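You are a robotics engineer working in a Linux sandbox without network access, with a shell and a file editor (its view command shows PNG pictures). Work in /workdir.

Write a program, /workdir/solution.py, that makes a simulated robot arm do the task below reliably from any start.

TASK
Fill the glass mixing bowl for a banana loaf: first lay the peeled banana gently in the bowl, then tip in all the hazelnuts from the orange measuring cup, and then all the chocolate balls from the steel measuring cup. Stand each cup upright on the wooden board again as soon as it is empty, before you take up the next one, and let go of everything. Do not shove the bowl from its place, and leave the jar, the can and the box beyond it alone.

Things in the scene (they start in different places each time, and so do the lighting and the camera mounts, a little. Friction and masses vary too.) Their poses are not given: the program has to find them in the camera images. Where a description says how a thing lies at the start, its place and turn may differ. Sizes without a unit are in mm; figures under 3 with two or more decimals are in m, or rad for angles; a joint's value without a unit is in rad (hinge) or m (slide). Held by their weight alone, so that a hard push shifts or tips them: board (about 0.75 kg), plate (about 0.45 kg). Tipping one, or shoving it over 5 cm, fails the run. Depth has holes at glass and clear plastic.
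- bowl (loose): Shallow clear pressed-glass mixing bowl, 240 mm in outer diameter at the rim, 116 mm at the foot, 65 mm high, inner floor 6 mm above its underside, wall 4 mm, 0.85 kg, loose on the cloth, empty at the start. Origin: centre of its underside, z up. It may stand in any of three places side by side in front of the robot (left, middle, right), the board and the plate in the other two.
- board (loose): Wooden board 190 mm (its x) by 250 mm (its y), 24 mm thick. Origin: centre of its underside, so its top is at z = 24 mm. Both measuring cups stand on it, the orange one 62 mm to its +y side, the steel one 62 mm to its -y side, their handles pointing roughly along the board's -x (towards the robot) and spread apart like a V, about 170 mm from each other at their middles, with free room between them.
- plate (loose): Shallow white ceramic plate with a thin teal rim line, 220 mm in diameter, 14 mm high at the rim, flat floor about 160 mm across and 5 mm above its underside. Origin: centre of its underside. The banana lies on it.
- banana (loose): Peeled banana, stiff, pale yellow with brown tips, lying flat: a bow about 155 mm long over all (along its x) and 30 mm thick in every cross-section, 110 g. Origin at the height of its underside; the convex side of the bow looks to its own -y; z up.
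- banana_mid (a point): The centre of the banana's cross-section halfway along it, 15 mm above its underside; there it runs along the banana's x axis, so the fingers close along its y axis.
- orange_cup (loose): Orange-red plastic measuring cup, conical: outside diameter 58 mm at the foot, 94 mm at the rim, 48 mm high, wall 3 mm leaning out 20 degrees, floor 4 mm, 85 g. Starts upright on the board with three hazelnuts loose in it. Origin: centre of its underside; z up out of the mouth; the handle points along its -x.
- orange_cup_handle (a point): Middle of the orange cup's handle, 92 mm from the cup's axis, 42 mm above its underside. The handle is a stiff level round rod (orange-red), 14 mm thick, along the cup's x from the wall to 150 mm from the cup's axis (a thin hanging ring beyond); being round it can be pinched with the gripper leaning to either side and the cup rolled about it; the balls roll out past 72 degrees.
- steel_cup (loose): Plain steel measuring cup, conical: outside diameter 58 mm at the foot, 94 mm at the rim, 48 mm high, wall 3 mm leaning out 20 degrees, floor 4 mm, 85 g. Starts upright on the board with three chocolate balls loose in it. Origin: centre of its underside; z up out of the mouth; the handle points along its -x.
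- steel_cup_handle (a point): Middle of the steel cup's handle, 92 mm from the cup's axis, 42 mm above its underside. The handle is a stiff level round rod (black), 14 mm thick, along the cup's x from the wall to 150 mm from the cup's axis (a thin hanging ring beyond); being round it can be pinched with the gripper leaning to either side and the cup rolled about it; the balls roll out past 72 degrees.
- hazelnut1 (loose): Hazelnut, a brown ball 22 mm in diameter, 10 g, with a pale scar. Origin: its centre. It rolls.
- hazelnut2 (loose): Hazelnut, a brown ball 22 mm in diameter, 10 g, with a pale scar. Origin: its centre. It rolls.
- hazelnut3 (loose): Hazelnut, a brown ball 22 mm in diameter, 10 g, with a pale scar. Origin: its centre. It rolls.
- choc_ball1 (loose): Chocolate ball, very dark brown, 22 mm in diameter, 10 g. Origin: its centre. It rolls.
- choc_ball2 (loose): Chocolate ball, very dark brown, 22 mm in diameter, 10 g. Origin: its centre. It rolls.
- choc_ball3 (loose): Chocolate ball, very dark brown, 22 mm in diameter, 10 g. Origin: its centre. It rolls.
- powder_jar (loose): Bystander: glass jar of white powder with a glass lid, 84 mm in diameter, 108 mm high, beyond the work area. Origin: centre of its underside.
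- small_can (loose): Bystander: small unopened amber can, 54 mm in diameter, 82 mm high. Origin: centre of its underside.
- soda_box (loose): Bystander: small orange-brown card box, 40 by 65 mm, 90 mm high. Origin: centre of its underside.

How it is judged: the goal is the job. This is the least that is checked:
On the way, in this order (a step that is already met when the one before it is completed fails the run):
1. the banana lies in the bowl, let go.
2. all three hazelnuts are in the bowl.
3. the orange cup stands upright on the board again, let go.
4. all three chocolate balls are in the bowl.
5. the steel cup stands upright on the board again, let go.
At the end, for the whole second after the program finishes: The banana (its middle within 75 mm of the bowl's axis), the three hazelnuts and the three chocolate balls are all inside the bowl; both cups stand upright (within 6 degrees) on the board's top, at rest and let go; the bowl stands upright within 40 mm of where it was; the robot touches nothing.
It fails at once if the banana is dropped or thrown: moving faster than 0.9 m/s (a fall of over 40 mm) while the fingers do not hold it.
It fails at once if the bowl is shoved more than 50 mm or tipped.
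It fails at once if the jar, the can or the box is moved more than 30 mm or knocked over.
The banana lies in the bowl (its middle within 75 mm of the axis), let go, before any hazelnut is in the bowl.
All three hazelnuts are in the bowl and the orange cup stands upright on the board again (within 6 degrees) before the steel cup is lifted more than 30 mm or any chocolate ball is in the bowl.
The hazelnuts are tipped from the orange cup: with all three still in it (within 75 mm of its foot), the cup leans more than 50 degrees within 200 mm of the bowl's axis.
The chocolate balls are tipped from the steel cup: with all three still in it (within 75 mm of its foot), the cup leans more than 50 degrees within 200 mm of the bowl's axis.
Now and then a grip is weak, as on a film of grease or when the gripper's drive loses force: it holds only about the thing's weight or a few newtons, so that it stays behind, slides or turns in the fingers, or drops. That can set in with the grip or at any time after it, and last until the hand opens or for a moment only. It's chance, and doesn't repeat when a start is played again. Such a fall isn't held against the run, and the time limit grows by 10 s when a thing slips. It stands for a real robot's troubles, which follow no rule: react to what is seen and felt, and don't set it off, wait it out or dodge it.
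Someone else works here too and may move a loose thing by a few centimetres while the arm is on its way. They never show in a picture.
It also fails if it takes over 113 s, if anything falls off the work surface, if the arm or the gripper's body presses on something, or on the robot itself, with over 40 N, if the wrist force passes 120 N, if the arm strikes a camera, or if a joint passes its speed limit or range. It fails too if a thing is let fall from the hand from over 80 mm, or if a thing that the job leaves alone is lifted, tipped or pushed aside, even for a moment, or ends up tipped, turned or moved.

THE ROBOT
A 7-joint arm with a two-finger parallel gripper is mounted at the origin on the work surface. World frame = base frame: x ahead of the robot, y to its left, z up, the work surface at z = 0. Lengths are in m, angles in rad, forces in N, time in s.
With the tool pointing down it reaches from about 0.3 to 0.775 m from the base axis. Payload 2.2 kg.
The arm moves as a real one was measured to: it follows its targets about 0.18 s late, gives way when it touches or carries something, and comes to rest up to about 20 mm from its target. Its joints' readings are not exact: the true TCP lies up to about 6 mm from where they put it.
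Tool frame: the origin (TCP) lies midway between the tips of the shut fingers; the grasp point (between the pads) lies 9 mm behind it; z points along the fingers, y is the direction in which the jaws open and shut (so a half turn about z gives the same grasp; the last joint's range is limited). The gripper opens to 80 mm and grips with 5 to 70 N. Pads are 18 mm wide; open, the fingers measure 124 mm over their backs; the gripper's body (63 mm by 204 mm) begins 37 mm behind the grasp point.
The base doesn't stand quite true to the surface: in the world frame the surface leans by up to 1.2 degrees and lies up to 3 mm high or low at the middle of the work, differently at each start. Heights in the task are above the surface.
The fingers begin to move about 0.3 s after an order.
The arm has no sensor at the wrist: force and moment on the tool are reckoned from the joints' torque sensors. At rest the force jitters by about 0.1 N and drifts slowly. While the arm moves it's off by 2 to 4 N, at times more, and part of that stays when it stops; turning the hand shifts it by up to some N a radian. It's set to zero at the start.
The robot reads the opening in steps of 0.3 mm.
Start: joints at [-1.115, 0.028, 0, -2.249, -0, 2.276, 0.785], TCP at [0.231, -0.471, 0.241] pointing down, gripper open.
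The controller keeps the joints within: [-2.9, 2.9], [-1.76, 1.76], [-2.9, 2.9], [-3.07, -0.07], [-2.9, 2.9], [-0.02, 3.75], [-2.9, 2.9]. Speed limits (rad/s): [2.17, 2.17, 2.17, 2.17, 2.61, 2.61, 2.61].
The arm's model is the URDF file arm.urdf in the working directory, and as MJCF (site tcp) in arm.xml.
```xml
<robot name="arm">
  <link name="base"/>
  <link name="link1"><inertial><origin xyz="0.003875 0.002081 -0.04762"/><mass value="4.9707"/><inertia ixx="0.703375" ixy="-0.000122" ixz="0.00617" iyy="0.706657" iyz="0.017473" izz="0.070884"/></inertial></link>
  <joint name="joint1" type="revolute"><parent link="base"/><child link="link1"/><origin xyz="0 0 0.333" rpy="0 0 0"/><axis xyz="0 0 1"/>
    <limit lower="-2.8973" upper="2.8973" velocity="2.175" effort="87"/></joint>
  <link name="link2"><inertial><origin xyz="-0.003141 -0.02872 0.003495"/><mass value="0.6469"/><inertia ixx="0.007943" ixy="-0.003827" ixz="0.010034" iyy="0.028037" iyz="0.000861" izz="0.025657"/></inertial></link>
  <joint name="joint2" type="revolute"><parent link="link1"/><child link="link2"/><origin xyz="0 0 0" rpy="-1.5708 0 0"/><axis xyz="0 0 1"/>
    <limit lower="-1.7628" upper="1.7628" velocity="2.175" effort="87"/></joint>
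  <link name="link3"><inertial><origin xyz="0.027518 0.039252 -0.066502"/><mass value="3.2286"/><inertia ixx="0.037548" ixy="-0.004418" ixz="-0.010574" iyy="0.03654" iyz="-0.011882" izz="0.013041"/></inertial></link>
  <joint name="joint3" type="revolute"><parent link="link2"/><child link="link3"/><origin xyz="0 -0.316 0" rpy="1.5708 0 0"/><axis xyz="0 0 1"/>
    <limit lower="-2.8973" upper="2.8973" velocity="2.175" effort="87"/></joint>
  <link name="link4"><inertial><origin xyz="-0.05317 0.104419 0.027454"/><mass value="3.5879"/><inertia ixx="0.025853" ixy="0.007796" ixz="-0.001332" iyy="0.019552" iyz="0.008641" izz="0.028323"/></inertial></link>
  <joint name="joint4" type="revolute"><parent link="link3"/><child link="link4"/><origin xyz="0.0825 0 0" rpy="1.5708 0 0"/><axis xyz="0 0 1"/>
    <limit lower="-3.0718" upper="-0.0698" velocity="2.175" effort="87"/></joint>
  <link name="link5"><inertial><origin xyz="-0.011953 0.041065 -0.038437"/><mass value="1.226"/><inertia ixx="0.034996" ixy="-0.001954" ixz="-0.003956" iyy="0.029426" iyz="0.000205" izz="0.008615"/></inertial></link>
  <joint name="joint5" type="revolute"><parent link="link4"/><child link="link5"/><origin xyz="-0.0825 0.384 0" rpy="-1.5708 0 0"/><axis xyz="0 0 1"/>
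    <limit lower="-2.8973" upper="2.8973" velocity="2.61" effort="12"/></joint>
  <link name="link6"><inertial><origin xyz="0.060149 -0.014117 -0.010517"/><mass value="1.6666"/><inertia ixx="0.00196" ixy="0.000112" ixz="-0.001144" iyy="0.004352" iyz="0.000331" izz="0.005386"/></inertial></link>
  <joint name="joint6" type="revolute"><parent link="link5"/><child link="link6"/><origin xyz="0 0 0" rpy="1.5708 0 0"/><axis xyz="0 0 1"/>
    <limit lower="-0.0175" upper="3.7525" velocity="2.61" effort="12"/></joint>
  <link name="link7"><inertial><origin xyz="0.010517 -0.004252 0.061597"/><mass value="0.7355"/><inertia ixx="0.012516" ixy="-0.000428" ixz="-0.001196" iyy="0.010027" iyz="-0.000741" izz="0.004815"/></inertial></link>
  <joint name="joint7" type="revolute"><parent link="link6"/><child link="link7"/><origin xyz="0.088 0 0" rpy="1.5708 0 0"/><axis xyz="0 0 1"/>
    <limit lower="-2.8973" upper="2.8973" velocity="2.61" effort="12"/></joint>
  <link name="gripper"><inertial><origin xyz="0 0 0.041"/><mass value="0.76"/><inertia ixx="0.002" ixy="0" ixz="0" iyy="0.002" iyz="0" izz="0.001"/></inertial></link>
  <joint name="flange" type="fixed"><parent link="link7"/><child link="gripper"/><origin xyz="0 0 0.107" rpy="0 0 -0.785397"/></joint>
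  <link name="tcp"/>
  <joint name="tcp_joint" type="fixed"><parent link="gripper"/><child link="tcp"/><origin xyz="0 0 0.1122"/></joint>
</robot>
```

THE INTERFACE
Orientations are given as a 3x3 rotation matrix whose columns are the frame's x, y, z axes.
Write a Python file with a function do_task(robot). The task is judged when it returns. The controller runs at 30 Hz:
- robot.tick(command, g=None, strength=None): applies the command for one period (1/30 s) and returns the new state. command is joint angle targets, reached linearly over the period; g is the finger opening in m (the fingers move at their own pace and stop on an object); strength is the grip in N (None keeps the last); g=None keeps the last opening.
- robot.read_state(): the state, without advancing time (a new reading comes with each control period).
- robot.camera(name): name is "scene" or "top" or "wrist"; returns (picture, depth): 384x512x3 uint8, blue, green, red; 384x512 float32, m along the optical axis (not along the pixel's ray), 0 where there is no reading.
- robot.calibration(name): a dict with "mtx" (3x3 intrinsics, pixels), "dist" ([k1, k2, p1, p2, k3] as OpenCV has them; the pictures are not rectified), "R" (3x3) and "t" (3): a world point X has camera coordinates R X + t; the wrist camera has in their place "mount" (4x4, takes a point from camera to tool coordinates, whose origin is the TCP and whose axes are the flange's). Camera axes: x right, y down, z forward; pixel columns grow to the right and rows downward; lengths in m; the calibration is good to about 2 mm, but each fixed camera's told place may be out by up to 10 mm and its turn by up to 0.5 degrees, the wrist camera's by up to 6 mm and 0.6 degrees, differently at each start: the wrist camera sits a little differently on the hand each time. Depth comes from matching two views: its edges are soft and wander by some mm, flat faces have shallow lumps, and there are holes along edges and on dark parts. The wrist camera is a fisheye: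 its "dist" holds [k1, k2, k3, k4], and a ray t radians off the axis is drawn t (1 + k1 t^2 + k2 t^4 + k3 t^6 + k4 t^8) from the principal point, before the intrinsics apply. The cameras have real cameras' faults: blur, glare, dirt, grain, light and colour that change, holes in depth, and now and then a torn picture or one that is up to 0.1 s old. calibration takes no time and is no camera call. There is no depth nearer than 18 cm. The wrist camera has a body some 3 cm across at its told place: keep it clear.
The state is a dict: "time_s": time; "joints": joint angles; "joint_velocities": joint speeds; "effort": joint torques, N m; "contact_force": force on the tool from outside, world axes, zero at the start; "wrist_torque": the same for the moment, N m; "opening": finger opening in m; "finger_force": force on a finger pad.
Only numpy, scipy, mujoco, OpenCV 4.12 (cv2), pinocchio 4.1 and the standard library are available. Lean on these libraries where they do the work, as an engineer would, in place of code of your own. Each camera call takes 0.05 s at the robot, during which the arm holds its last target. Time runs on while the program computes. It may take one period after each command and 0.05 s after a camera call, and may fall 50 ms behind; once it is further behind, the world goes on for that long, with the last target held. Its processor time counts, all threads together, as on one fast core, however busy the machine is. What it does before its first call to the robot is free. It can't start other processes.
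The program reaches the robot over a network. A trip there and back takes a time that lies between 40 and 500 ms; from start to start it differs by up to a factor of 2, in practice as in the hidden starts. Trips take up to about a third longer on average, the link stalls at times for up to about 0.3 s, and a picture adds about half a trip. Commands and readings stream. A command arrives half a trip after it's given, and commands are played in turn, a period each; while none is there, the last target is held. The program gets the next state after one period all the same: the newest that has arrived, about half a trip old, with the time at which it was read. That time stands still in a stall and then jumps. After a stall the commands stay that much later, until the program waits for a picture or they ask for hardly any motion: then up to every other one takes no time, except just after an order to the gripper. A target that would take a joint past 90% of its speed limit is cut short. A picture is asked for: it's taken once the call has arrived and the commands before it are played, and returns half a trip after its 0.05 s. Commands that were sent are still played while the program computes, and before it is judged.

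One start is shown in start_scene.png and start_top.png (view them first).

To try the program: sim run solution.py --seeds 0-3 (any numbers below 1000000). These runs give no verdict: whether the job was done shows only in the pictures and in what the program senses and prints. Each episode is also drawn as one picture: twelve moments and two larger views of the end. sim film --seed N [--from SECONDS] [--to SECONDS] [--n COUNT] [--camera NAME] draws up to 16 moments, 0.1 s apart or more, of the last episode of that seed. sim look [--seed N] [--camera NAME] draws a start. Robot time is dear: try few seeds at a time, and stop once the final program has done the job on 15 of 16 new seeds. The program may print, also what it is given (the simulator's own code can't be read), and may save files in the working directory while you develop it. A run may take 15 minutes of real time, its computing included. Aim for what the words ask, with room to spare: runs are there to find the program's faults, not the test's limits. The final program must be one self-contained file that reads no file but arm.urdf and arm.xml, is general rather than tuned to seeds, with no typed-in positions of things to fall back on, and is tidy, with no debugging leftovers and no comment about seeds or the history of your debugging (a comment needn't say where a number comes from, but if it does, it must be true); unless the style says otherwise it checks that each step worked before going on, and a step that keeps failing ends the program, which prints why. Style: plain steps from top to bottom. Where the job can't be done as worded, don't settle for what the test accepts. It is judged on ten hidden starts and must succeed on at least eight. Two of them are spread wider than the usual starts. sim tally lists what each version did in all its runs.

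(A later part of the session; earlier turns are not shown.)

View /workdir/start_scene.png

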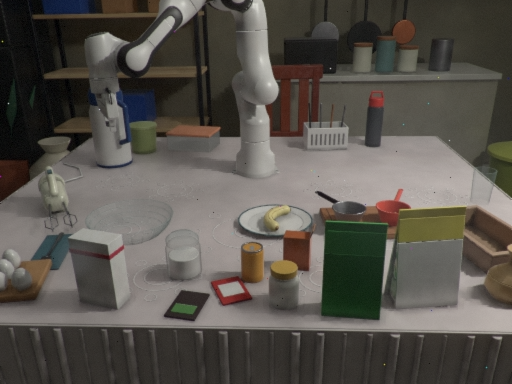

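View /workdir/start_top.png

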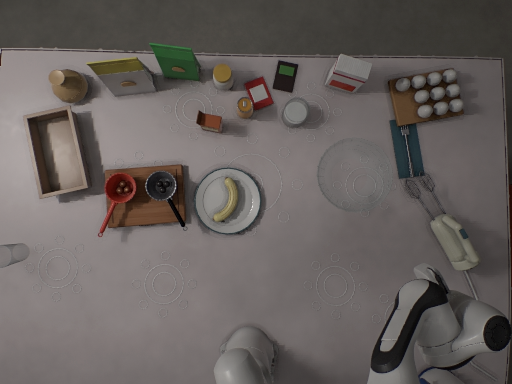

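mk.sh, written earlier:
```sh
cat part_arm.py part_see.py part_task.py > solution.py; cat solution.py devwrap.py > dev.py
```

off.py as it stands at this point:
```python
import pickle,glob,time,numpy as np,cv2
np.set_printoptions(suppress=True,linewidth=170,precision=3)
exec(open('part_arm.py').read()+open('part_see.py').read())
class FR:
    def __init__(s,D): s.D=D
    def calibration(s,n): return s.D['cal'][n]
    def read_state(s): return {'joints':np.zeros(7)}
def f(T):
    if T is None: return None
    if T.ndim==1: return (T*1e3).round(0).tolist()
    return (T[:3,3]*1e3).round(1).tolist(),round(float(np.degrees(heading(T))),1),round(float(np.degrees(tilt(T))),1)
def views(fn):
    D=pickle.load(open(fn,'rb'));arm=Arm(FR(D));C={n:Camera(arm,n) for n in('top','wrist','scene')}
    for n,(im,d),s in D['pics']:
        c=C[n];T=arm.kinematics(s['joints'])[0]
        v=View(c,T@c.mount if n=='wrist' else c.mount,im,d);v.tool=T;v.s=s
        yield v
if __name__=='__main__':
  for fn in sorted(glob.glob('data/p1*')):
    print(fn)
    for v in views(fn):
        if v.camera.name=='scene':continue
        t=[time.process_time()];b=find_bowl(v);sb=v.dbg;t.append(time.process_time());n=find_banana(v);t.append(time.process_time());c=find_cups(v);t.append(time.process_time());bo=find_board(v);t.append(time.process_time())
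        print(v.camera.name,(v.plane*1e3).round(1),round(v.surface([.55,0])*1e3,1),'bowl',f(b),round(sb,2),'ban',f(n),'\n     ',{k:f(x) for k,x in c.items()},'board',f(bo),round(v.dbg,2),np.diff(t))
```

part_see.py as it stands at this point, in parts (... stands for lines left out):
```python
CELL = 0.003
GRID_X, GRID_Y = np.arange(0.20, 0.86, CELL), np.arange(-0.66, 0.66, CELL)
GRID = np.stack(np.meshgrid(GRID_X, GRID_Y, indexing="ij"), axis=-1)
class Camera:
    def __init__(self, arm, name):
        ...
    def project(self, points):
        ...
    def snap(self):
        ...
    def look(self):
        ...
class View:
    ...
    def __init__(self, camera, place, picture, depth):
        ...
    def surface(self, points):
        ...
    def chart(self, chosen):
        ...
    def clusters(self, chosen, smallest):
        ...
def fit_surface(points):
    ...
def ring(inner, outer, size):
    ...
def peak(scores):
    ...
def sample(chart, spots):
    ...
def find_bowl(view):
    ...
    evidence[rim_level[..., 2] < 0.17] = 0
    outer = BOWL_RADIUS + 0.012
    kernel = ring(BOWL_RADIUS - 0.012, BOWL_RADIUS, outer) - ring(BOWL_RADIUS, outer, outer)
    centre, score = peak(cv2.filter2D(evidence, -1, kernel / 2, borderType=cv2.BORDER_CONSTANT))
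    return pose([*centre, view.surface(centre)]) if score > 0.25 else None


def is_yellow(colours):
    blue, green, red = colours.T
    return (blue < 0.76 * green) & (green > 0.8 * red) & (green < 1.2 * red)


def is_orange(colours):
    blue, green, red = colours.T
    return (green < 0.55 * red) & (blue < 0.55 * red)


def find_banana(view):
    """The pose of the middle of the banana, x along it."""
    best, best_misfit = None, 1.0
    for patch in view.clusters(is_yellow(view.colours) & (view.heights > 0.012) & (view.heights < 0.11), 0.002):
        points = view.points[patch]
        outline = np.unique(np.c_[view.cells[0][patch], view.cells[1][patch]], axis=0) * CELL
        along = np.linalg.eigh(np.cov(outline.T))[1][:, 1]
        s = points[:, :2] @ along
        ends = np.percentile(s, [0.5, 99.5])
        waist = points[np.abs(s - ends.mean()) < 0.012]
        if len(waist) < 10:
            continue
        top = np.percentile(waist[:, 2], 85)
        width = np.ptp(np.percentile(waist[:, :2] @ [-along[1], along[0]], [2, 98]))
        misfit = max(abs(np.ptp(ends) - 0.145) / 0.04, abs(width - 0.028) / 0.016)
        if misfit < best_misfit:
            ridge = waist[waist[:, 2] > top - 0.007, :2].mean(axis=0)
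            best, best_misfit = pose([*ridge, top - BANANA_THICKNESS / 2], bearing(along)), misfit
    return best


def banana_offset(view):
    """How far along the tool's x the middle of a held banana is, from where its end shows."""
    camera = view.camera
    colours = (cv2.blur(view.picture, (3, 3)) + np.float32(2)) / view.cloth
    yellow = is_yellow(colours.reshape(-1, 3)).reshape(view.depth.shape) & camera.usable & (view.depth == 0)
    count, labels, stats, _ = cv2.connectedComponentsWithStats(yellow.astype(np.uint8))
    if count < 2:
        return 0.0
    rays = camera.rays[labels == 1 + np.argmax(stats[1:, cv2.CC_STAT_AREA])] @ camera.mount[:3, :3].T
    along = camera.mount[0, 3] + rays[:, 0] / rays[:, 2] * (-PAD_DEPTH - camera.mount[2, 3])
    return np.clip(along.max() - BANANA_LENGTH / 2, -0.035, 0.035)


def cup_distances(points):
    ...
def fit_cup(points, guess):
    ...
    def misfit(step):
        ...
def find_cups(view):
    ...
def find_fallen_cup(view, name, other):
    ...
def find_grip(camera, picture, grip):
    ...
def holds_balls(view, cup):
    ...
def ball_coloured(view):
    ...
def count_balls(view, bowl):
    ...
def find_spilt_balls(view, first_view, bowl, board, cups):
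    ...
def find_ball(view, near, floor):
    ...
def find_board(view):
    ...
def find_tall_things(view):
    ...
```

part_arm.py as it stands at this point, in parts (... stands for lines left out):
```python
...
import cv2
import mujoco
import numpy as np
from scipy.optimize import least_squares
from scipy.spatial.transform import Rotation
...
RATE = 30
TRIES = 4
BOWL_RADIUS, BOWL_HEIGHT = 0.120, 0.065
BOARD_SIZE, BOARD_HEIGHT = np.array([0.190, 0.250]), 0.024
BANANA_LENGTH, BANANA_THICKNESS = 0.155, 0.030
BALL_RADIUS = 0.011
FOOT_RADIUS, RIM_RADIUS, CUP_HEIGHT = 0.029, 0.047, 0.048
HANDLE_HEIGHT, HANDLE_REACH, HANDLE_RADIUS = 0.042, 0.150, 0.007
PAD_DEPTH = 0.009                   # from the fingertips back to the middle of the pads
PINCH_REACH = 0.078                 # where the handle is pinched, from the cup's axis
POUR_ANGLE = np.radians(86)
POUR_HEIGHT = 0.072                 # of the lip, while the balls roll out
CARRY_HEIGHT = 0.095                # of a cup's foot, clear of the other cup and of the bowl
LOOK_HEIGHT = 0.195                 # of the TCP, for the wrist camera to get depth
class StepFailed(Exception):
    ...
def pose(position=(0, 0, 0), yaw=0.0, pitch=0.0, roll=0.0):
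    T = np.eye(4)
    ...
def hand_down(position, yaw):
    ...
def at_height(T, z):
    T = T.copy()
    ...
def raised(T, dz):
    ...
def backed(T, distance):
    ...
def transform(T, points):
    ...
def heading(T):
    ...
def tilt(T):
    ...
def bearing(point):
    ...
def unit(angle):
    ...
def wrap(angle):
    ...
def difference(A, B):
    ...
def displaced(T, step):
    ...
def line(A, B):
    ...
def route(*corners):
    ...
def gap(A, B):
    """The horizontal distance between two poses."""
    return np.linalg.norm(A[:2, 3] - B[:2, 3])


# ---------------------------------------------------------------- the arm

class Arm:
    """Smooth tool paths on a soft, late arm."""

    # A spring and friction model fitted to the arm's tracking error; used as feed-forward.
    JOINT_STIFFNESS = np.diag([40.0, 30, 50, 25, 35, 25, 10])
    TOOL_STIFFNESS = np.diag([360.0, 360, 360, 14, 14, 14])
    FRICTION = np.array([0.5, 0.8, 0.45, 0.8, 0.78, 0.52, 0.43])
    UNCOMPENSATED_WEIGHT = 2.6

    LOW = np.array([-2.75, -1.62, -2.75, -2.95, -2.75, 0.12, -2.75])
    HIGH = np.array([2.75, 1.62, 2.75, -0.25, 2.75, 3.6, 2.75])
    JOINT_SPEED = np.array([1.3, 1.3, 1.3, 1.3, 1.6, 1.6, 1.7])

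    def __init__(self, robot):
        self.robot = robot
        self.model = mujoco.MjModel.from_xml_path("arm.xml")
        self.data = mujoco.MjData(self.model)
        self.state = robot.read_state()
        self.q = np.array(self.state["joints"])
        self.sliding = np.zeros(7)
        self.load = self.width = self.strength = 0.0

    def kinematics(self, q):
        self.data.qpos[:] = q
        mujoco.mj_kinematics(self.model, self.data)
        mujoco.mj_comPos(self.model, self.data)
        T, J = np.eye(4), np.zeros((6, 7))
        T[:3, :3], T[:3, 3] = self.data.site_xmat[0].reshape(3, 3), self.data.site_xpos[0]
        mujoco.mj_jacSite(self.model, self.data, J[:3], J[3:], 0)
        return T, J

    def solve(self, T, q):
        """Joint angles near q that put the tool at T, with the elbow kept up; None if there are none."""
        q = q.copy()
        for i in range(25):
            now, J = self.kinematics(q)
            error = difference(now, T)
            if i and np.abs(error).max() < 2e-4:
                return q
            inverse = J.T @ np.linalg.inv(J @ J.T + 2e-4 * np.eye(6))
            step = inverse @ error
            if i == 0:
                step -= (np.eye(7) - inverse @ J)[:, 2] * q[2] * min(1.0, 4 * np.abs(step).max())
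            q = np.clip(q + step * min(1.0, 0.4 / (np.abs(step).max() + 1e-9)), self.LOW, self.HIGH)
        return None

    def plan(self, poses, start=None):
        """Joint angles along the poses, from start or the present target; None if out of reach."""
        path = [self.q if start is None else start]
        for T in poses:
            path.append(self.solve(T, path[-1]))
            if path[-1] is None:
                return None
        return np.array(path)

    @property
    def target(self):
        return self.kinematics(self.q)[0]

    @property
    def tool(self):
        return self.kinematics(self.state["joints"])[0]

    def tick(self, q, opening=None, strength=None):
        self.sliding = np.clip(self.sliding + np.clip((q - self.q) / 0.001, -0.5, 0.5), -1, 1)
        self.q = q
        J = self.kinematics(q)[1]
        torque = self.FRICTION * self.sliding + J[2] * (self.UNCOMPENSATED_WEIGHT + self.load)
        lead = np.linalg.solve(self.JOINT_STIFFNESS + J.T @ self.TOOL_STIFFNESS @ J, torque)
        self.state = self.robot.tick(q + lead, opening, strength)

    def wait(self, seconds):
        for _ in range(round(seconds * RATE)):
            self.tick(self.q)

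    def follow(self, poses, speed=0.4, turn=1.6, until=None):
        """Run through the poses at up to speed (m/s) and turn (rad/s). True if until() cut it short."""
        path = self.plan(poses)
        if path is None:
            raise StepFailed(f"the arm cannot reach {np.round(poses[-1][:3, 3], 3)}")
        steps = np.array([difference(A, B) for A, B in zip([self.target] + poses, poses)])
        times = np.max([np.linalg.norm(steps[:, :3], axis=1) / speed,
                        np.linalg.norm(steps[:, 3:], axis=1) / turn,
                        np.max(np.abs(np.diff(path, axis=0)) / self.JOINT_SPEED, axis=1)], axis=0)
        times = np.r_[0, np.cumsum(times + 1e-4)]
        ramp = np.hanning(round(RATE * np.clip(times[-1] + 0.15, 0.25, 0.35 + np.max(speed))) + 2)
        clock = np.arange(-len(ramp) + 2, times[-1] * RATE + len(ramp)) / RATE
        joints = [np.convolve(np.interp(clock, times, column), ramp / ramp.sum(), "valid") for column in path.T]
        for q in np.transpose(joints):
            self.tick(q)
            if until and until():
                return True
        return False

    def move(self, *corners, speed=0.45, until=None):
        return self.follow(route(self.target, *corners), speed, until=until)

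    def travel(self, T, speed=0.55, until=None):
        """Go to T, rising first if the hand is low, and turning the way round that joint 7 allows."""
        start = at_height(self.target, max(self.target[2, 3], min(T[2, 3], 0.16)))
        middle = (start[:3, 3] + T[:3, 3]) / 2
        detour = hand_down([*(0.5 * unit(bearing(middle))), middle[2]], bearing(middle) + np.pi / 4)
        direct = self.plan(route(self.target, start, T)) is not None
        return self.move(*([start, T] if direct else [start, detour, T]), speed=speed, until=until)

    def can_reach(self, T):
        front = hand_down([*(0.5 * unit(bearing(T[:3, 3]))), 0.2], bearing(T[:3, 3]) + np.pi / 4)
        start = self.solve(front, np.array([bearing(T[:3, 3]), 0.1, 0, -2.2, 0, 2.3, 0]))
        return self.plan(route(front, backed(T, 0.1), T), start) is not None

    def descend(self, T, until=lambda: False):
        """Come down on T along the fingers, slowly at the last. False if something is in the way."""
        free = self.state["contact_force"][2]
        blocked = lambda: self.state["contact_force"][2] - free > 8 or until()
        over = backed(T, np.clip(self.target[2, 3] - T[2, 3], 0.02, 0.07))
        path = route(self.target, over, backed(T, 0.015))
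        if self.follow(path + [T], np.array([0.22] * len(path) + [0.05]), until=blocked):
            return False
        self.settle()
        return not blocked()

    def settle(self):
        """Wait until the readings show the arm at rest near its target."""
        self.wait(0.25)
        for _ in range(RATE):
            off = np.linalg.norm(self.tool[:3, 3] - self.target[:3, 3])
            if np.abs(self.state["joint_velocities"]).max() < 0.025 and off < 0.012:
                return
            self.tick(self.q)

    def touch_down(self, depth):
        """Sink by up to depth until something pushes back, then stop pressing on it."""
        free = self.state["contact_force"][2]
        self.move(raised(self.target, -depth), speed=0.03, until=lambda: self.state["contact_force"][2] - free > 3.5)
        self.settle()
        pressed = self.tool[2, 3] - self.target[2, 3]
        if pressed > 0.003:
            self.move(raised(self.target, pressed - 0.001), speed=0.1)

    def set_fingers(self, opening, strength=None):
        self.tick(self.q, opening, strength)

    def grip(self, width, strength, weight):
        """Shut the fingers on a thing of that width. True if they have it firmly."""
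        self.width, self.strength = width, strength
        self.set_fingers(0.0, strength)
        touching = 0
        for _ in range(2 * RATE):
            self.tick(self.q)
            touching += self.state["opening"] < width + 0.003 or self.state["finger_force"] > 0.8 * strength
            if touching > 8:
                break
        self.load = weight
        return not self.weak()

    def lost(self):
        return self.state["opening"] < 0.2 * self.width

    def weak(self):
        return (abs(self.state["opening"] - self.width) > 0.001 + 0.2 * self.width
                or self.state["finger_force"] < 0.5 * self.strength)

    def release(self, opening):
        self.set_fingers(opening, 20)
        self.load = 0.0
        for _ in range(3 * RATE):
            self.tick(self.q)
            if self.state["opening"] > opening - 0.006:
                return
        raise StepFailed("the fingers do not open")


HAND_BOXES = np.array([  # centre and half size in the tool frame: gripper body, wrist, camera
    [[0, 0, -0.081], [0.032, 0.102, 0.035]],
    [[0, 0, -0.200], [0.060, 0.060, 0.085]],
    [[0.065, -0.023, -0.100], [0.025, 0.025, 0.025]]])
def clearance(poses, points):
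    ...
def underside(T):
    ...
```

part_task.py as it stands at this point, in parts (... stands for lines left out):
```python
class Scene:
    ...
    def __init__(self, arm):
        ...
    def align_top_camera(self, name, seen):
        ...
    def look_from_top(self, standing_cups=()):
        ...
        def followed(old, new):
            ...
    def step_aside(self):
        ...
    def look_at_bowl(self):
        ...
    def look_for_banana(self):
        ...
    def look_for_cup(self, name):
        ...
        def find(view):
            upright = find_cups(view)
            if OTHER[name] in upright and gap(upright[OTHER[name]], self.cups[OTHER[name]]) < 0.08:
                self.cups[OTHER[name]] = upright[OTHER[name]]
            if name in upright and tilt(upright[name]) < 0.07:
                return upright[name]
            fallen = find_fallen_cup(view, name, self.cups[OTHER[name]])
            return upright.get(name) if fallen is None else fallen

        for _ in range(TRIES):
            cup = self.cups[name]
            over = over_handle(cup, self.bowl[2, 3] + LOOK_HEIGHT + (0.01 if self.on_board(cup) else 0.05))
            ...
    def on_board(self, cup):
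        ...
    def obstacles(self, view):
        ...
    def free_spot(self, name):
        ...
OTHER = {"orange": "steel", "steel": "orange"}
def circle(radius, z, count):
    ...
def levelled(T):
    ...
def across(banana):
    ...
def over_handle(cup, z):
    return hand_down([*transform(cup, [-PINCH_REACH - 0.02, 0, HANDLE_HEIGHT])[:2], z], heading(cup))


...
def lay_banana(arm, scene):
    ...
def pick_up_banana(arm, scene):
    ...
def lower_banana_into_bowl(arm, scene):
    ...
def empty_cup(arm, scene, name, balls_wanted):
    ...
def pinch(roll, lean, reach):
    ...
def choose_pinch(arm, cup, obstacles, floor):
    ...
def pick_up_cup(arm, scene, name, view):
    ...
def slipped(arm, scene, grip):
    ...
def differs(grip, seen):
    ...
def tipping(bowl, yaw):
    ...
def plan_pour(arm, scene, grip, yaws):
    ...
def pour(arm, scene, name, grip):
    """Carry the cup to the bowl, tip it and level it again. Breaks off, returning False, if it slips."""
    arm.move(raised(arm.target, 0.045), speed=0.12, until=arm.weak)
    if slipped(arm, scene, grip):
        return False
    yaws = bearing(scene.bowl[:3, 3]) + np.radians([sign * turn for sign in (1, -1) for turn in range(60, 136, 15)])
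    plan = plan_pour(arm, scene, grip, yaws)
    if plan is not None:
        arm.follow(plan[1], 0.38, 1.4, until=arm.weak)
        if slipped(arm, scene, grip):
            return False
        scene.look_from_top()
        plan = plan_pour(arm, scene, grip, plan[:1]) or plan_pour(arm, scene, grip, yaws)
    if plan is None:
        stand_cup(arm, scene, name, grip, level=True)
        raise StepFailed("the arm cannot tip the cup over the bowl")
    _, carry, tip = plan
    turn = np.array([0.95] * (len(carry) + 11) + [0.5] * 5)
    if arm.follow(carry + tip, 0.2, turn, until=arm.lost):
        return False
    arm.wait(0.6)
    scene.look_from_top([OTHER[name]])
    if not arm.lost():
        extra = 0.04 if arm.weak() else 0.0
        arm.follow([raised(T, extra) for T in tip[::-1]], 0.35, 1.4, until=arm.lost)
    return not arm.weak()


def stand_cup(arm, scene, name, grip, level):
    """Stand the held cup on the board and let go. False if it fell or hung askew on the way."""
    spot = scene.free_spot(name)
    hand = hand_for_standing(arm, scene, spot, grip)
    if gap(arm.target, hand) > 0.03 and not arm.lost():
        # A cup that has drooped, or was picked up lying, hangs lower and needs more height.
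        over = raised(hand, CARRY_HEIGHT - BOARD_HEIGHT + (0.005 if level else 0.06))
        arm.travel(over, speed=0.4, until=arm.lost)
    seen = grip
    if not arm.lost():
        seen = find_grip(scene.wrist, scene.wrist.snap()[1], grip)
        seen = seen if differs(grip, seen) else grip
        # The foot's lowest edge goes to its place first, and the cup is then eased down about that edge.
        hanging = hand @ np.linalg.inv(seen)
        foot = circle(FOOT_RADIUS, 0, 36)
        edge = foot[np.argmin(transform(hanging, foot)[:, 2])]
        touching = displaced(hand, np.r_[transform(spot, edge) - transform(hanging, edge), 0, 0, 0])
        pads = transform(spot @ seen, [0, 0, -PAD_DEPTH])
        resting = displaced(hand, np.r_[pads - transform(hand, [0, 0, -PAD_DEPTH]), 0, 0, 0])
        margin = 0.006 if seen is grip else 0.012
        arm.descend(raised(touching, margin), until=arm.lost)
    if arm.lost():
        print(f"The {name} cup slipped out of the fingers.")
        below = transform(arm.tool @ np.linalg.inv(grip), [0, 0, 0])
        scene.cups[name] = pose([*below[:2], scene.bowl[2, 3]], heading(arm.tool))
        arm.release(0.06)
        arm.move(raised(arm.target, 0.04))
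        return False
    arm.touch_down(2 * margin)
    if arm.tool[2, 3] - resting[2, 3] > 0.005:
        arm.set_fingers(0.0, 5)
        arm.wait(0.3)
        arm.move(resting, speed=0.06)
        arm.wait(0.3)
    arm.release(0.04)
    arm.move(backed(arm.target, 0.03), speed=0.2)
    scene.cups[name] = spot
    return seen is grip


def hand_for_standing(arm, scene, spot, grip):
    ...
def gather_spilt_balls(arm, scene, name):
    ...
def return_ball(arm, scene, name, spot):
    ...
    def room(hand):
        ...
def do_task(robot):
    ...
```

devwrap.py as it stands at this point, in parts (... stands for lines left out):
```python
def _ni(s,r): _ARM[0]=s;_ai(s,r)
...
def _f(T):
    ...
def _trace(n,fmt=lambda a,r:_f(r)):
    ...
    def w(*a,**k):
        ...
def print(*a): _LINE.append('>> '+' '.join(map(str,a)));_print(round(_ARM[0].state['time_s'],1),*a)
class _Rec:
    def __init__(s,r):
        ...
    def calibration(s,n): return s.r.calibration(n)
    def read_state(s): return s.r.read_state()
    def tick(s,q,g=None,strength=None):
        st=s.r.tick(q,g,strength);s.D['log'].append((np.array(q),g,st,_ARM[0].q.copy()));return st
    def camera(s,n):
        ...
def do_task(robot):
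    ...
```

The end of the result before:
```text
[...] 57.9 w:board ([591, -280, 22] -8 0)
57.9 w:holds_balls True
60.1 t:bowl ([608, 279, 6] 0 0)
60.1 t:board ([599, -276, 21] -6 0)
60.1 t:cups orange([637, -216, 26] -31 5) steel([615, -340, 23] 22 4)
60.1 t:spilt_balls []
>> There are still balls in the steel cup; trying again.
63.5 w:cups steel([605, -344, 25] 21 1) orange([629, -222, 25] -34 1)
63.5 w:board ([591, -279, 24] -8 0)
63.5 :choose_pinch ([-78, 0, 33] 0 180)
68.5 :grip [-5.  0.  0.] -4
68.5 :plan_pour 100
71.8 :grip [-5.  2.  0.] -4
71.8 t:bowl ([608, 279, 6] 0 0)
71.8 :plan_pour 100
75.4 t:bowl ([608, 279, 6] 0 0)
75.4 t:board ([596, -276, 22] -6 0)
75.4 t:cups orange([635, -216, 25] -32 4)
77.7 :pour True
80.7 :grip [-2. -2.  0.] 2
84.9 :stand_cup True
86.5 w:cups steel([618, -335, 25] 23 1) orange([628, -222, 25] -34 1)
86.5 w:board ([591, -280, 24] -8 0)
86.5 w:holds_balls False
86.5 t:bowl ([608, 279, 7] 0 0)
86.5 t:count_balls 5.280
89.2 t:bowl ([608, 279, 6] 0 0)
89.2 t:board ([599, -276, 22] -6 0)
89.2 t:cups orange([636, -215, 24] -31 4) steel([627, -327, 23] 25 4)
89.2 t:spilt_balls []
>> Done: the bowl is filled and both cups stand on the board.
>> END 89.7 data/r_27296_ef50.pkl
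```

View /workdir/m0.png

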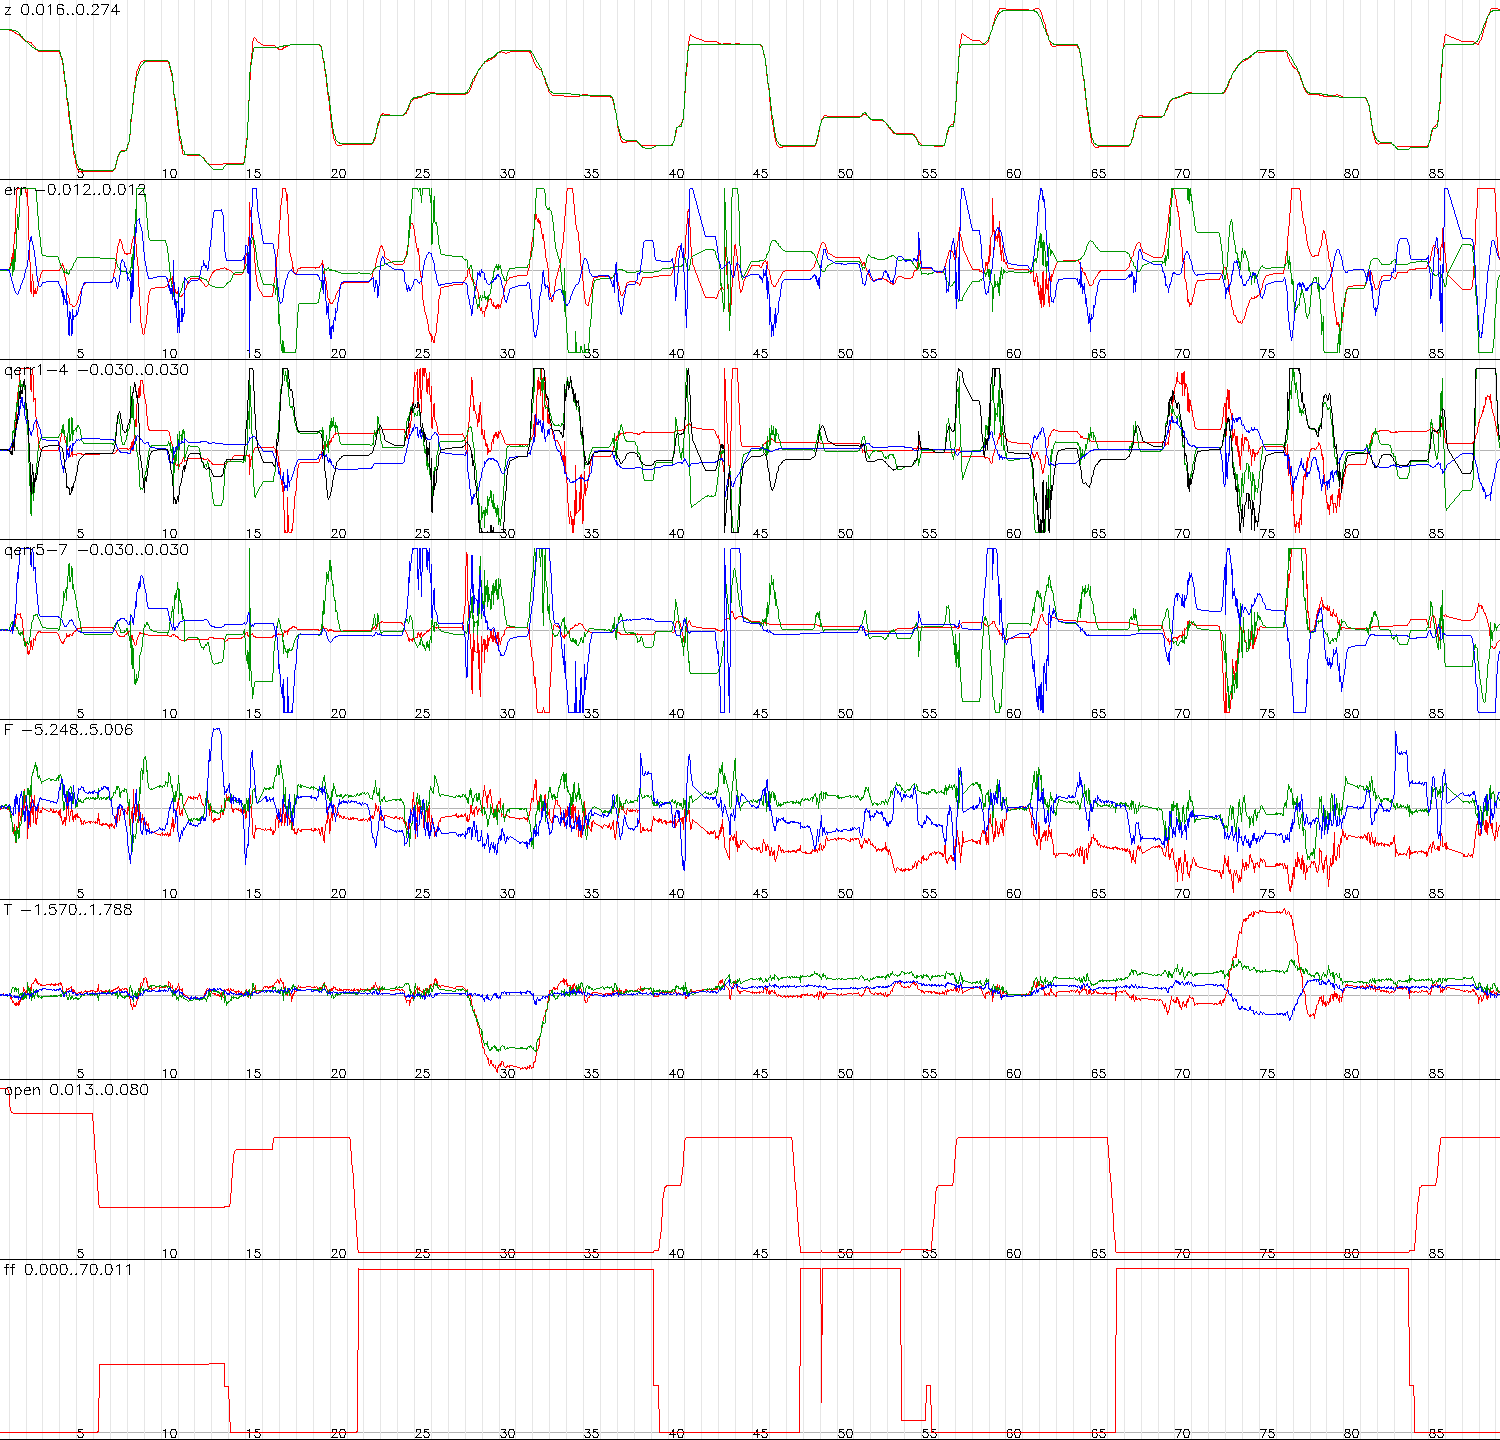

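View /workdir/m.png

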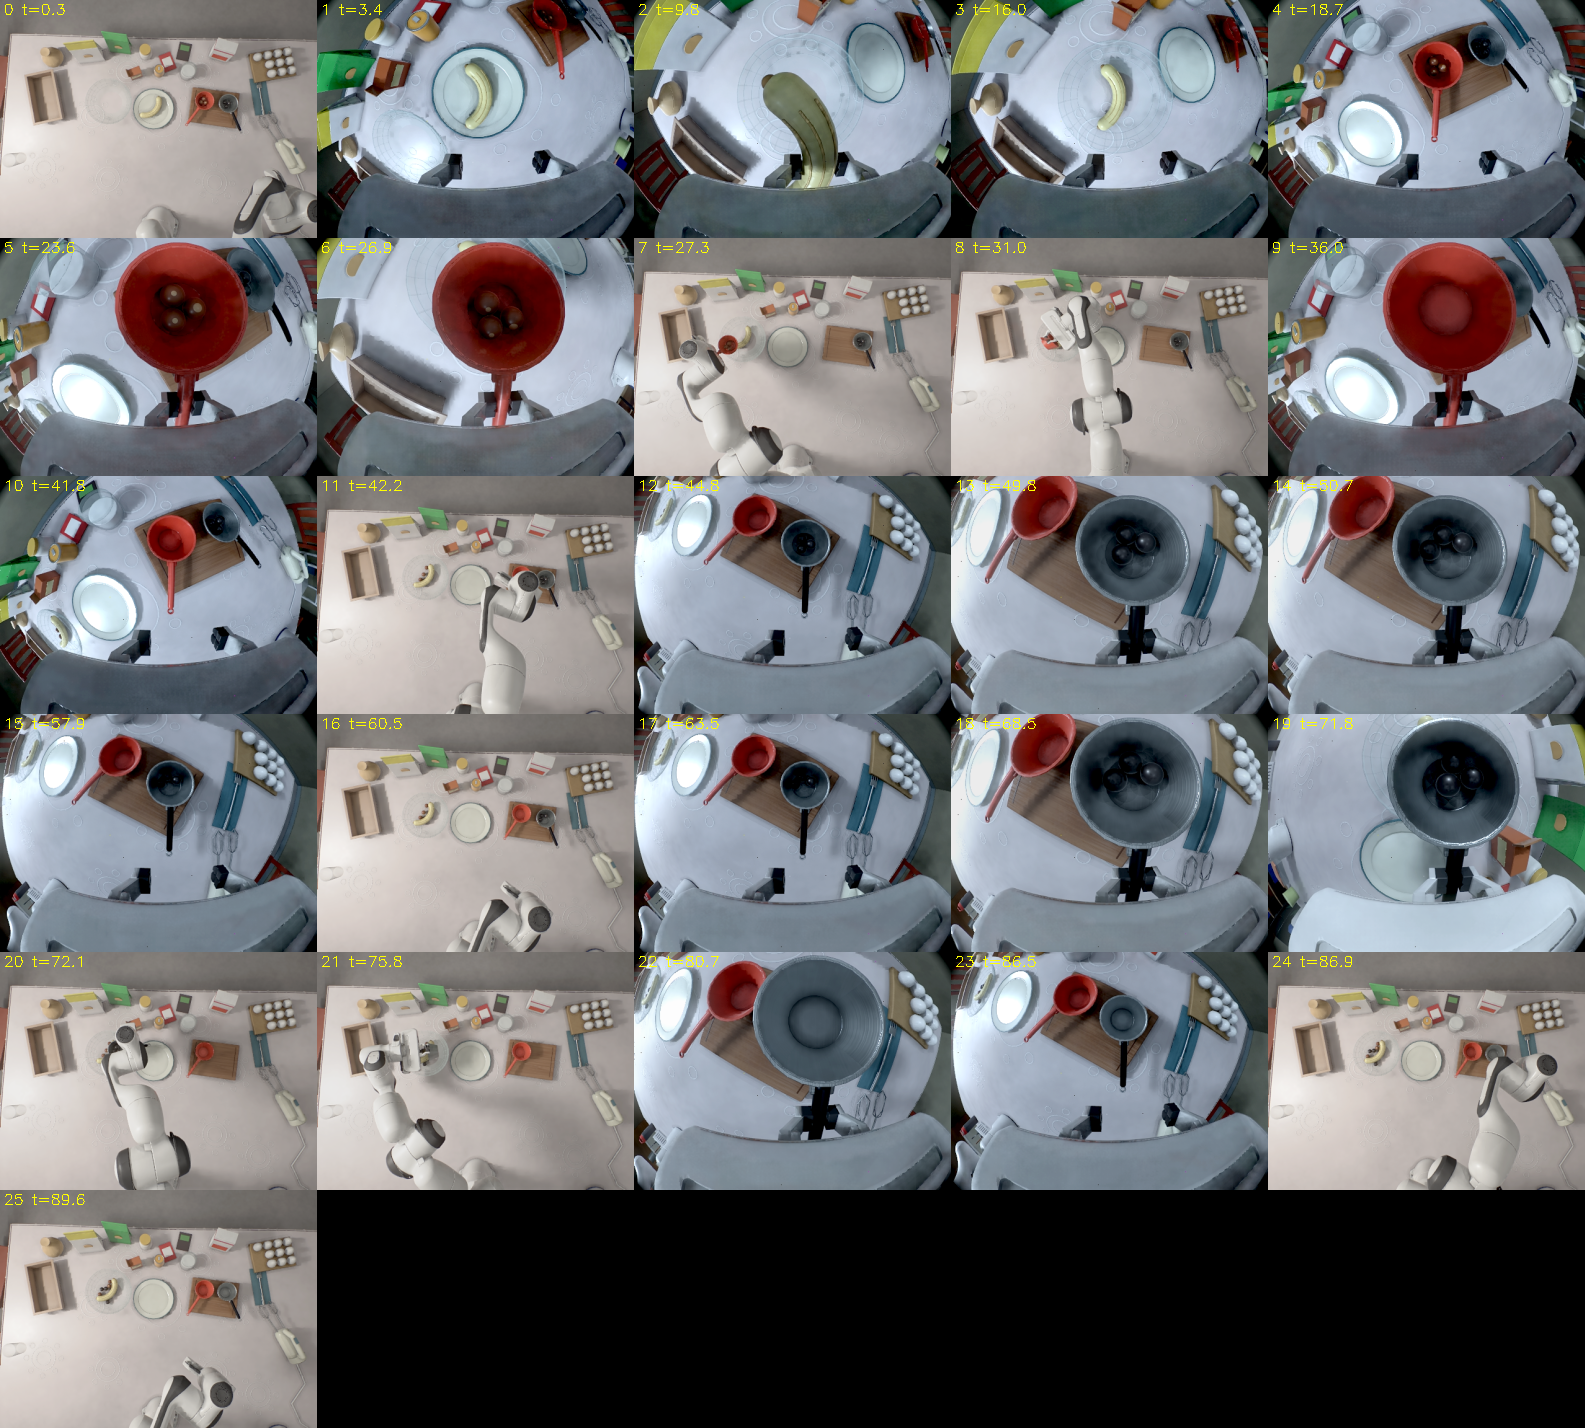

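```bash
cd /workdir; cat > v10.py <<'E'
from off import *
out=[]
for fn in sorted(glob.glob('data/r_*pkl')):
    D=pickle.load(open(fn,'rb'));arm=Arm(FR(D));C={n:Camera(arm,n) for n in('top','wrist')}
    for i in(0,1):
        n,p,s=D['pics'][i];arm.state=s;c=C[n];v=View(c,arm.tool@c.mount if n=='wrist' else c.mount,*p)
        ch=(v.heights>.02)&(v.heights<.045)&(v.colours[:,1]>.6)&(np.abs(v.points[:,1])<.48)&(v.points[:,0]<.7)
        P=max(v.clusters(ch,.001),key=len);col=v.colours[P]
        print(fn,n,v.cloth,'b/g',np.percentile(col[:,0]/col[:,1],[10,50,90]),'g/r',np.percentile(col[:,1]/col[:,2],[10,50,90]),np.median(col[:,1]).round(2),f(find_banana(v)))
        if 'c355' in fn and i==0: cv2.imwrite('m.png',cv2.resize(p[0],None,fx=2,fy=2))
E
python3 v10.py
```

View /workdir/m.png

```text
data/r_26515_8aaf.pkl top [141. 148. 158.] b/g [0.68 0.71 0.76] g/r [0.961 0.981 0.998] 0.97 ([484.2, -258.4, 17.5], -160.2, 0.0)
data/r_26515_8aaf.pkl wrist [112. 114. 120.] b/g [0.632 0.668 0.721] g/r [0.932 0.968 0.986] 1.03 ([474.9, -269.7, 18.5], -161.2, 0.0)
data/r_26516_3205.pkl top [173. 168. 170.] b/g [0.715 0.723 0.778] g/r [0.955 0.973 0.987] 1.08 ([612.9, 246.5, 22.7], 171.7, 0.0)
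data/r_26516_3205.pkl wrist [62. 58. 58.] b/g [0.507 0.578 0.616] g/r [0.9   0.948 0.975] 1.16 ([623.6, 234.6, 23.0], 170.1, 0.0)
data/r_26566_3205.pkl top [173. 168. 170.] b/g [0.715 0.723 0.778] g/r [0.955 0.973 0.987] 1.08 ([612.9, 246.5, 22.7], 171.7, 0.0)
data/r_26566_3205.pkl wrist [62. 58. 58.] b/g [0.51  0.578 0.616] g/r [0.898 0.949 0.976] 1.16 ([623.5, 234.5, 23.1], 169.3, 0.0)
data/r_26571_8aaf.pkl top [138. 145. 155.] b/g [0.693 0.719 0.773] g/r [0.957 0.98  1.001] 1.02 ([484.6, -259.3, 18.7], -160.8, 0.0)
data/r_26571_8aaf.pkl wrist [113. 114. 120.] b/g [0.628 0.662 0.714] g/r [0.932 0.97  0.986] 1.03 ([474.6, -269.8, 18.7], -161.8, 0.0)
data/r_26732_3205.pkl top [173. 168. 170.] b/g [0.715 0.723 0.778] g/r [0.955 0.973 0.987] 1.08 ([612.9, 246.5, 22.7], 171.7, 0.0)
data/r_26732_3205.pkl wrist [62. 57. 57.] b/g [0.496 0.568 0.606] g/r [0.9   0.95  0.976] 1.18 ([624.0, 234.1, 23.2], 169.3, 0.0)
data/r_26732_cd6c.pkl top [162. 166. 178.] b/g [0.715 0.733 0.771] g/r [0.963 0.985 1.007] 1.18 ([499.2, 376.8, 21.6], 66.4, 0.0)
data/r_26732_cd6c.pkl wrist [77. 71. 77.] b/g [0.539 0.593 0.636] g/r [0.92  0.971 0.993] 1.01 ([503.9, 384.9, 23.1], 64.7, 0.0)
data/r_26735_8aaf.pkl top [138. 145. 155.] b/g [0.693 0.719 0.773] g/r [0.957 0.98  1.001] 1.02 ([484.6, -259.3, 18.7], -160.8, 0.0)
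data/r_26735_8aaf.pkl wrist [113. 114. 120.] b/g [0.628 0.662 0.714] g/r [0.932 0.969 0.986] 1.03 ([474.4, -269.5, 18.5], -161.6, 0.0)
data/r_27182_c355.pkl top [215. 202. 200.] b/g [0.725 0.753 0.811] g/r [0.965 0.977 0.99 ] 1.04 None
data/r_27182_c355.pkl top [215. 202. 200.] b/g [0.725 0.753 0.813] g/r [0.965 0.977 0.99 ] 1.04 None
data/r_27264_18eb.pkl top [149. 156. 166.] b/g [0.7   0.711 0.783] g/r [0.956 0.97  0.989] 1.0 ([422.1, -178.2, 19.4], 68.8, 0.0)
data/r_27264_18eb.pkl wrist [112. 110. 112.] b/g [0.591 0.632 0.671] g/r [0.933 0.973 0.989] 0.94 ([432.1, -184.0, 23.1], 69.1, 0.0)
data/r_27265_6709.pkl top [156. 158. 167.] b/g [0.707 0.729 0.817] g/r [0.954 0.974 0.997] 1.08 ([461.2, 276.0, 26.5], 152.8, 0.0)
data/r_27265_6709.pkl wrist [129. 119. 123.] b/g [0.63  0.675 0.764] g/r [0.945 0.984 1.002] 1.0 ([469.8, 278.5, 32.8], 152.1, 0.0)
data/r_27296_ef50.pkl top [158. 163. 175.] b/g [0.698 0.711 0.754] g/r [0.965 0.983 1.005] 1.06 ([562.3, 40.0, 22.4], 136.1, 0.0)
data/r_27296_ef50.pkl wrist [105.  91.  82.] b/g [0.589 0.633 0.683] g/r [0.934 0.967 0.985] 1.05 ([568.1, 38.2, 26.5], 135.6, 0.0)
```

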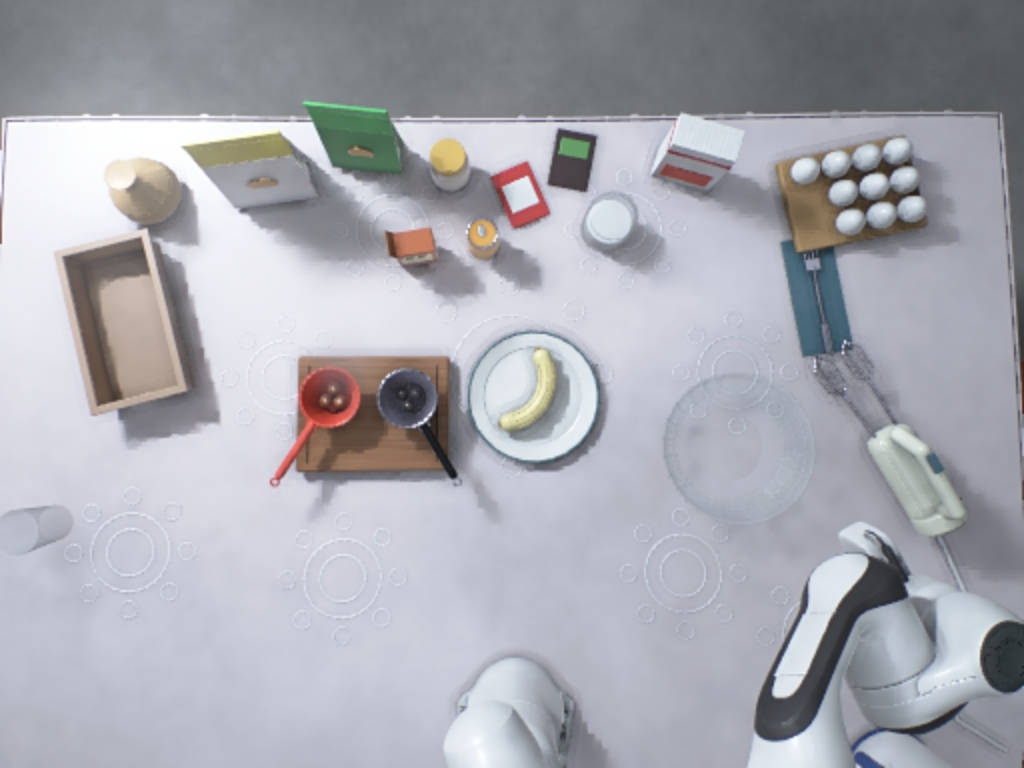

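```bash
cd /workdir; python3 - <<'E'
s=open('part_see.py').read()
s=s.replace('''def is_yellow(colours):
    blue, green, red = colours.T
    return (blue < 0.76 * green) & (green > 0.8 * red) & (green < 1.2 * red)''','''def is_yellow(colours, palest=0.84):
    blue, green, red = colours.T
    return (blue < palest * green) & (green > 0.85 * red) & (green < 1.15 * red)''')
s=s.replace("(green < 0.55 * red) & (blue < 0.55 * red)","(green < 0.68 * red) & (blue < 0.68 * red)")
s=s.replace('''    for patch in view.clusters(is_yellow(view.colours) & (view.heights > 0.012) & (view.heights < 0.11), 0.002):
''','''    low = (view.heights > 0.014) & (view.heights < 0.12)
    patches = [view.clusters(low & is_yellow(view.colours, palest), 0.002) for palest in (0.84, 0.93)]
    for patch in patches[0] + patches[1]:
''').replace('''abs(width - 0.028) / 0.016)''','''abs(width - 0.028) / 0.016,
                     (view.heights[patch].max() - 0.035) / 0.08)''')
s=s.replace("is_yellow(colours.reshape(-1, 3))","is_yellow(colours.reshape(-1, 3), 0.78)")
open('part_see.py','w').write(s)
s=open('part_arm.py').read()
s=s.replace("min(T[2, 3], 0.16)","min(T[2, 3], 0.18)").replace("[[0, 0, -0.200], [0.060, 0.060, 0.085]]","[[0, 0, -0.215], [0.060, 0.060, 0.100]]")
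open('part_arm.py','w').write(s)
s=open('part_task.py').read()
s=s.replace("(0.01 if self.on_board(cup) else 0.05)","(0.02 if self.on_board(cup) else 0.06)").replace("[-PINCH_REACH - 0.02, 0, HANDLE_HEIGHT]","[-PINCH_REACH - 0.005, 0, HANDLE_HEIGHT]")
a=s.index("    if arm.follow(carry + tip");b=s.index("def stand_cup")
s=s[:a]+'''    if not arm.follow(carry + tip, 0.2, turn, until=arm.weak):
        arm.wait(0.6)
        scene.look_from_top([OTHER[name]])
        if not arm.weak() and not arm.follow(tip[::-1], 0.35, 1.4, until=arm.weak):
            return not slipped(arm, scene, grip)
    print("The cup is slipping in the fingers.")
    if not arm.lost():
        arm.move(raised(arm.target, 0.03), raised(tip[0], 0.07), speed=0.25, until=arm.lost)
    return False


'''+s[b:]
s=s.replace('''        over = raised(hand, CARRY_HEIGHT - BOARD_HEIGHT + (0.005 if level else 0.06))
        arm.travel(over, speed=0.4, until=arm.lost)
''','''        over = raised(hand, CARRY_HEIGHT - BOARD_HEIGHT)
        if not level or arm.travel(over, speed=0.4, until=arm.weak):
            arm.travel(raised(over, 0.06), speed=0.3, until=arm.lost)
''')
s=s.replace("    return seen is grip\n","    return tilt(hanging) < np.radians(30)\n").replace("False if it fell or hung askew on the way.","False if it fell, or hung so that balls may have spilt.")
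open('part_task.py','w').write(s)
s=open('devwrap.py').read()
s=s.replace("        st=s.r.tick(q,g,strength);","""        g0=g
        if g==0.0 and (strength or 0)>10: s.n+=1;s.k=0
        if g: s.k=-10**6
        s.k+=1
        if INJECT and s.n==INJECT[0]:
            k0=int(INJECT[1]*30)
            if s.k==k0:
                print('INJECT',INJECT)
                if INJECT[2]=='soft': strength=5
                else: g=_ARM[0].width+INJECT[2]
            if s.k==k0+INJECT[3]: g,strength=0.0,_ARM[0].strength
        st=s.r.tick(q,g,strength);""").replace("s.r=r;","s.r=r;s.n=0;s.k=-10**6;").replace("_LINE=[]","_LINE=[];INJECT=None")
open('devwrap.py','w').write(s)
E
cat > inj.sh <<'E'
# seed, spec
sed "s/INJECT=None/INJECT=$2/" dev.py > dev_i$1.py; sim run dev_i$1.py --seeds $1; rm dev_i$1.py
E
sh mk.sh; python3 v10.py | awk '{print $1,$2,$(NF-4),$(NF-3),$(NF-2),$(NF-1)}' | tail -12
sh inj.sh 5 "(2,3.6,'soft',9999)"; sh inj.sh 8 "(2,7.2,0.002,12)"; sh inj.sh 9 "(1,1.9,0.004,12)"
```

```text
data/r_26732_cd6c.pkl top ([500.3, 382.2, 21.2], 66.5,
data/r_26732_cd6c.pkl wrist ([503.6, 384.6, 23.1], 64.4,
data/r_26735_8aaf.pkl top ([484.6, -259.1, 17.9], -160.6,
data/r_26735_8aaf.pkl wrist ([474.3, -269.6, 18.5], -161.5,
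data/r_27182_c355.pkl top ([488.0, -50.8, 15.4], 152.2,
data/r_27182_c355.pkl top ([488.5, -49.6, 15.7], 151.9,
data/r_27264_18eb.pkl top ([421.7, -177.6, 19.2], 69.4,
data/r_27264_18eb.pkl wrist ([431.8, -184.4, 23.1], 68.7,
data/r_27265_6709.pkl top ([459.2, 278.0, 26.2], 151.4,
data/r_27265_6709.pkl wrist ([468.5, 279.3, 32.8], 151.8,
data/r_27296_ef50.pkl top ([563.1, 39.2, 22.2], 136.9,
data/r_27296_ef50.pkl wrist ([567.2, 39.1, 26.5], 135.3,
seed 5: ran (111.95 s, 2.51 s of it while the program computed)
  peaks (forces smoothed over 0.04 s; joint_speed as a share of its limit): {'wrist_N': 5.39, 'joint_speed': 0.64}
  printed:
    24.9 INJECT (2, 3.6, 'soft', 9999)
    25.2 The cup is slipping in the fingers.
    38.7 There are still balls in the orange cup; trying again.
    74.6 The cup is slipping in the fingers.
    84.4 There are still balls in the steel cup; trying again.
    110.0 Done: the bowl is filled and both cups stand on the board.
    110.0 END 110.5 data/r_27502_c355.pkl
    9.6 w:banana_offset -0.001 | 18.9 :choose_pinch ([-78, 0, 33] 0 180) | 23.8 :grip [2. 0. 0.] 2 | 27.7 :grip [11.  2.  3.] -50 | 41.8 :choose_pinch ([-78, 0, 33] 0 180) | 46.6 :grip [2. 0. 0.] 2 | 49.9 :grip [2. 0. 0.] 2 | 56.7 :grip [2. 0. 0.] 2 | 59.8 :grip [2. 0. 0.] 2 | 65.5 t:count_balls 2.841 | 68.6 :choose_pinch ([-78, 0, 33] 0 180) | 73.5 :grip [-5.  0.  0.] -4 | 76.8 :grip [-2.  0.  0.] -14 | 84.4 :choose_pinch ([-78, 0, 33] 0 180) | 89.3 :grip [-5.  0.  0.] -4 | 92.7 :grip [-4. -2.  0.] -2 | 99.6 :grip [-4. -2.  0.] -2 | 102.7 :grip [-4. -2.  0.] -2 | 108.1 t:count_balls 4.546
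seed 5 drawn, picture: /workdir/pics/film_18_5.png
1 run
seed 8: ran (52.35 s, 1.37 s of it while the program computed)
  peaks (forces smoothed over 0.04 s; joint_speed as a share of its limit): {'wrist_N': 5.39, 'joint_speed': 0.59}
  printed:
    29.5 INJECT (2, 7.2, 0.002, 12)
    30.4 The cup is slipping in the fingers.
    30.9 The orange cup slipped out of the fingers.
    35.2 The orange cup does not stand on the board; picking it up again.
    50.9 Stopped: the arm cannot reach [0.202 0.067 0.165].
    50.9 END 50.9 data/r_27562_3ccd.pkl
    10.6 w:banana_offset -0.003 | 19.2 :choose_pinch ([-78, 0, 33] 0 180) | 24.1 :grip [-4.  0.  0.] 0 | 26.8 :grip [-3.  0.  0.] -4 | 35.2 :choose_pinch ([-78, 0, 33] 0 180) | 42.0 :grip [-1. -2.  0.] -4 | 48.0 t:count_balls 2.959
seed 8 drawn, picture: /workdir/pics/film_19_8.png
1 run
seed 9: ran (84.7 s, 1.82 s of it while the program computed)
  peaks (forces smoothed over 0.04 s; joint_speed as a share of its limit): {'wrist_N': 4.75, 'joint_speed': 0.63}
  printed:
    6.2 INJECT (1, 1.9, 0.004, 12)
    7.4 The banana slipped out of the fingers.
    30.3 The orange cup's handle was not held firmly.
    32.9 There are still balls in the orange cup; trying again.
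    82.8 Done: the bowl is filled and both cups stand on the board.
    82.8 END 83.2 data/r_27664_dcb6.pkl
    19.0 w:banana_offset -0.002 | 27.1 :choose_pinch ([-78, 0, 33] 0 180) | 32.9 :choose_pinch ([-78, 0, 33] 0 180) | 37.8 :grip [2. 0. 0.] 2 | 40.5 :grip [2. 0. 0.] 2 | 47.2 :grip [2. 0. 0.] 2 | 49.7 :grip [2. 0. 0.] 2 | 55.1 t:count_balls 3.173 | 58.1 :choose_pinch ([-78, 0, 33] 0 180) | 63.0 :grip [-3.  0.  0.] -4 | 65.6 :grip [-5.  2.  0.] -4 | 72.3 :grip [-5.  2.  0.] -4 | 74.8 :grip [-2. -2.  0.] -2 | 80.5 t:count_balls 4.167
seed 9 drawn, picture: /workdir/pics/film_20_9.png
1 run
```

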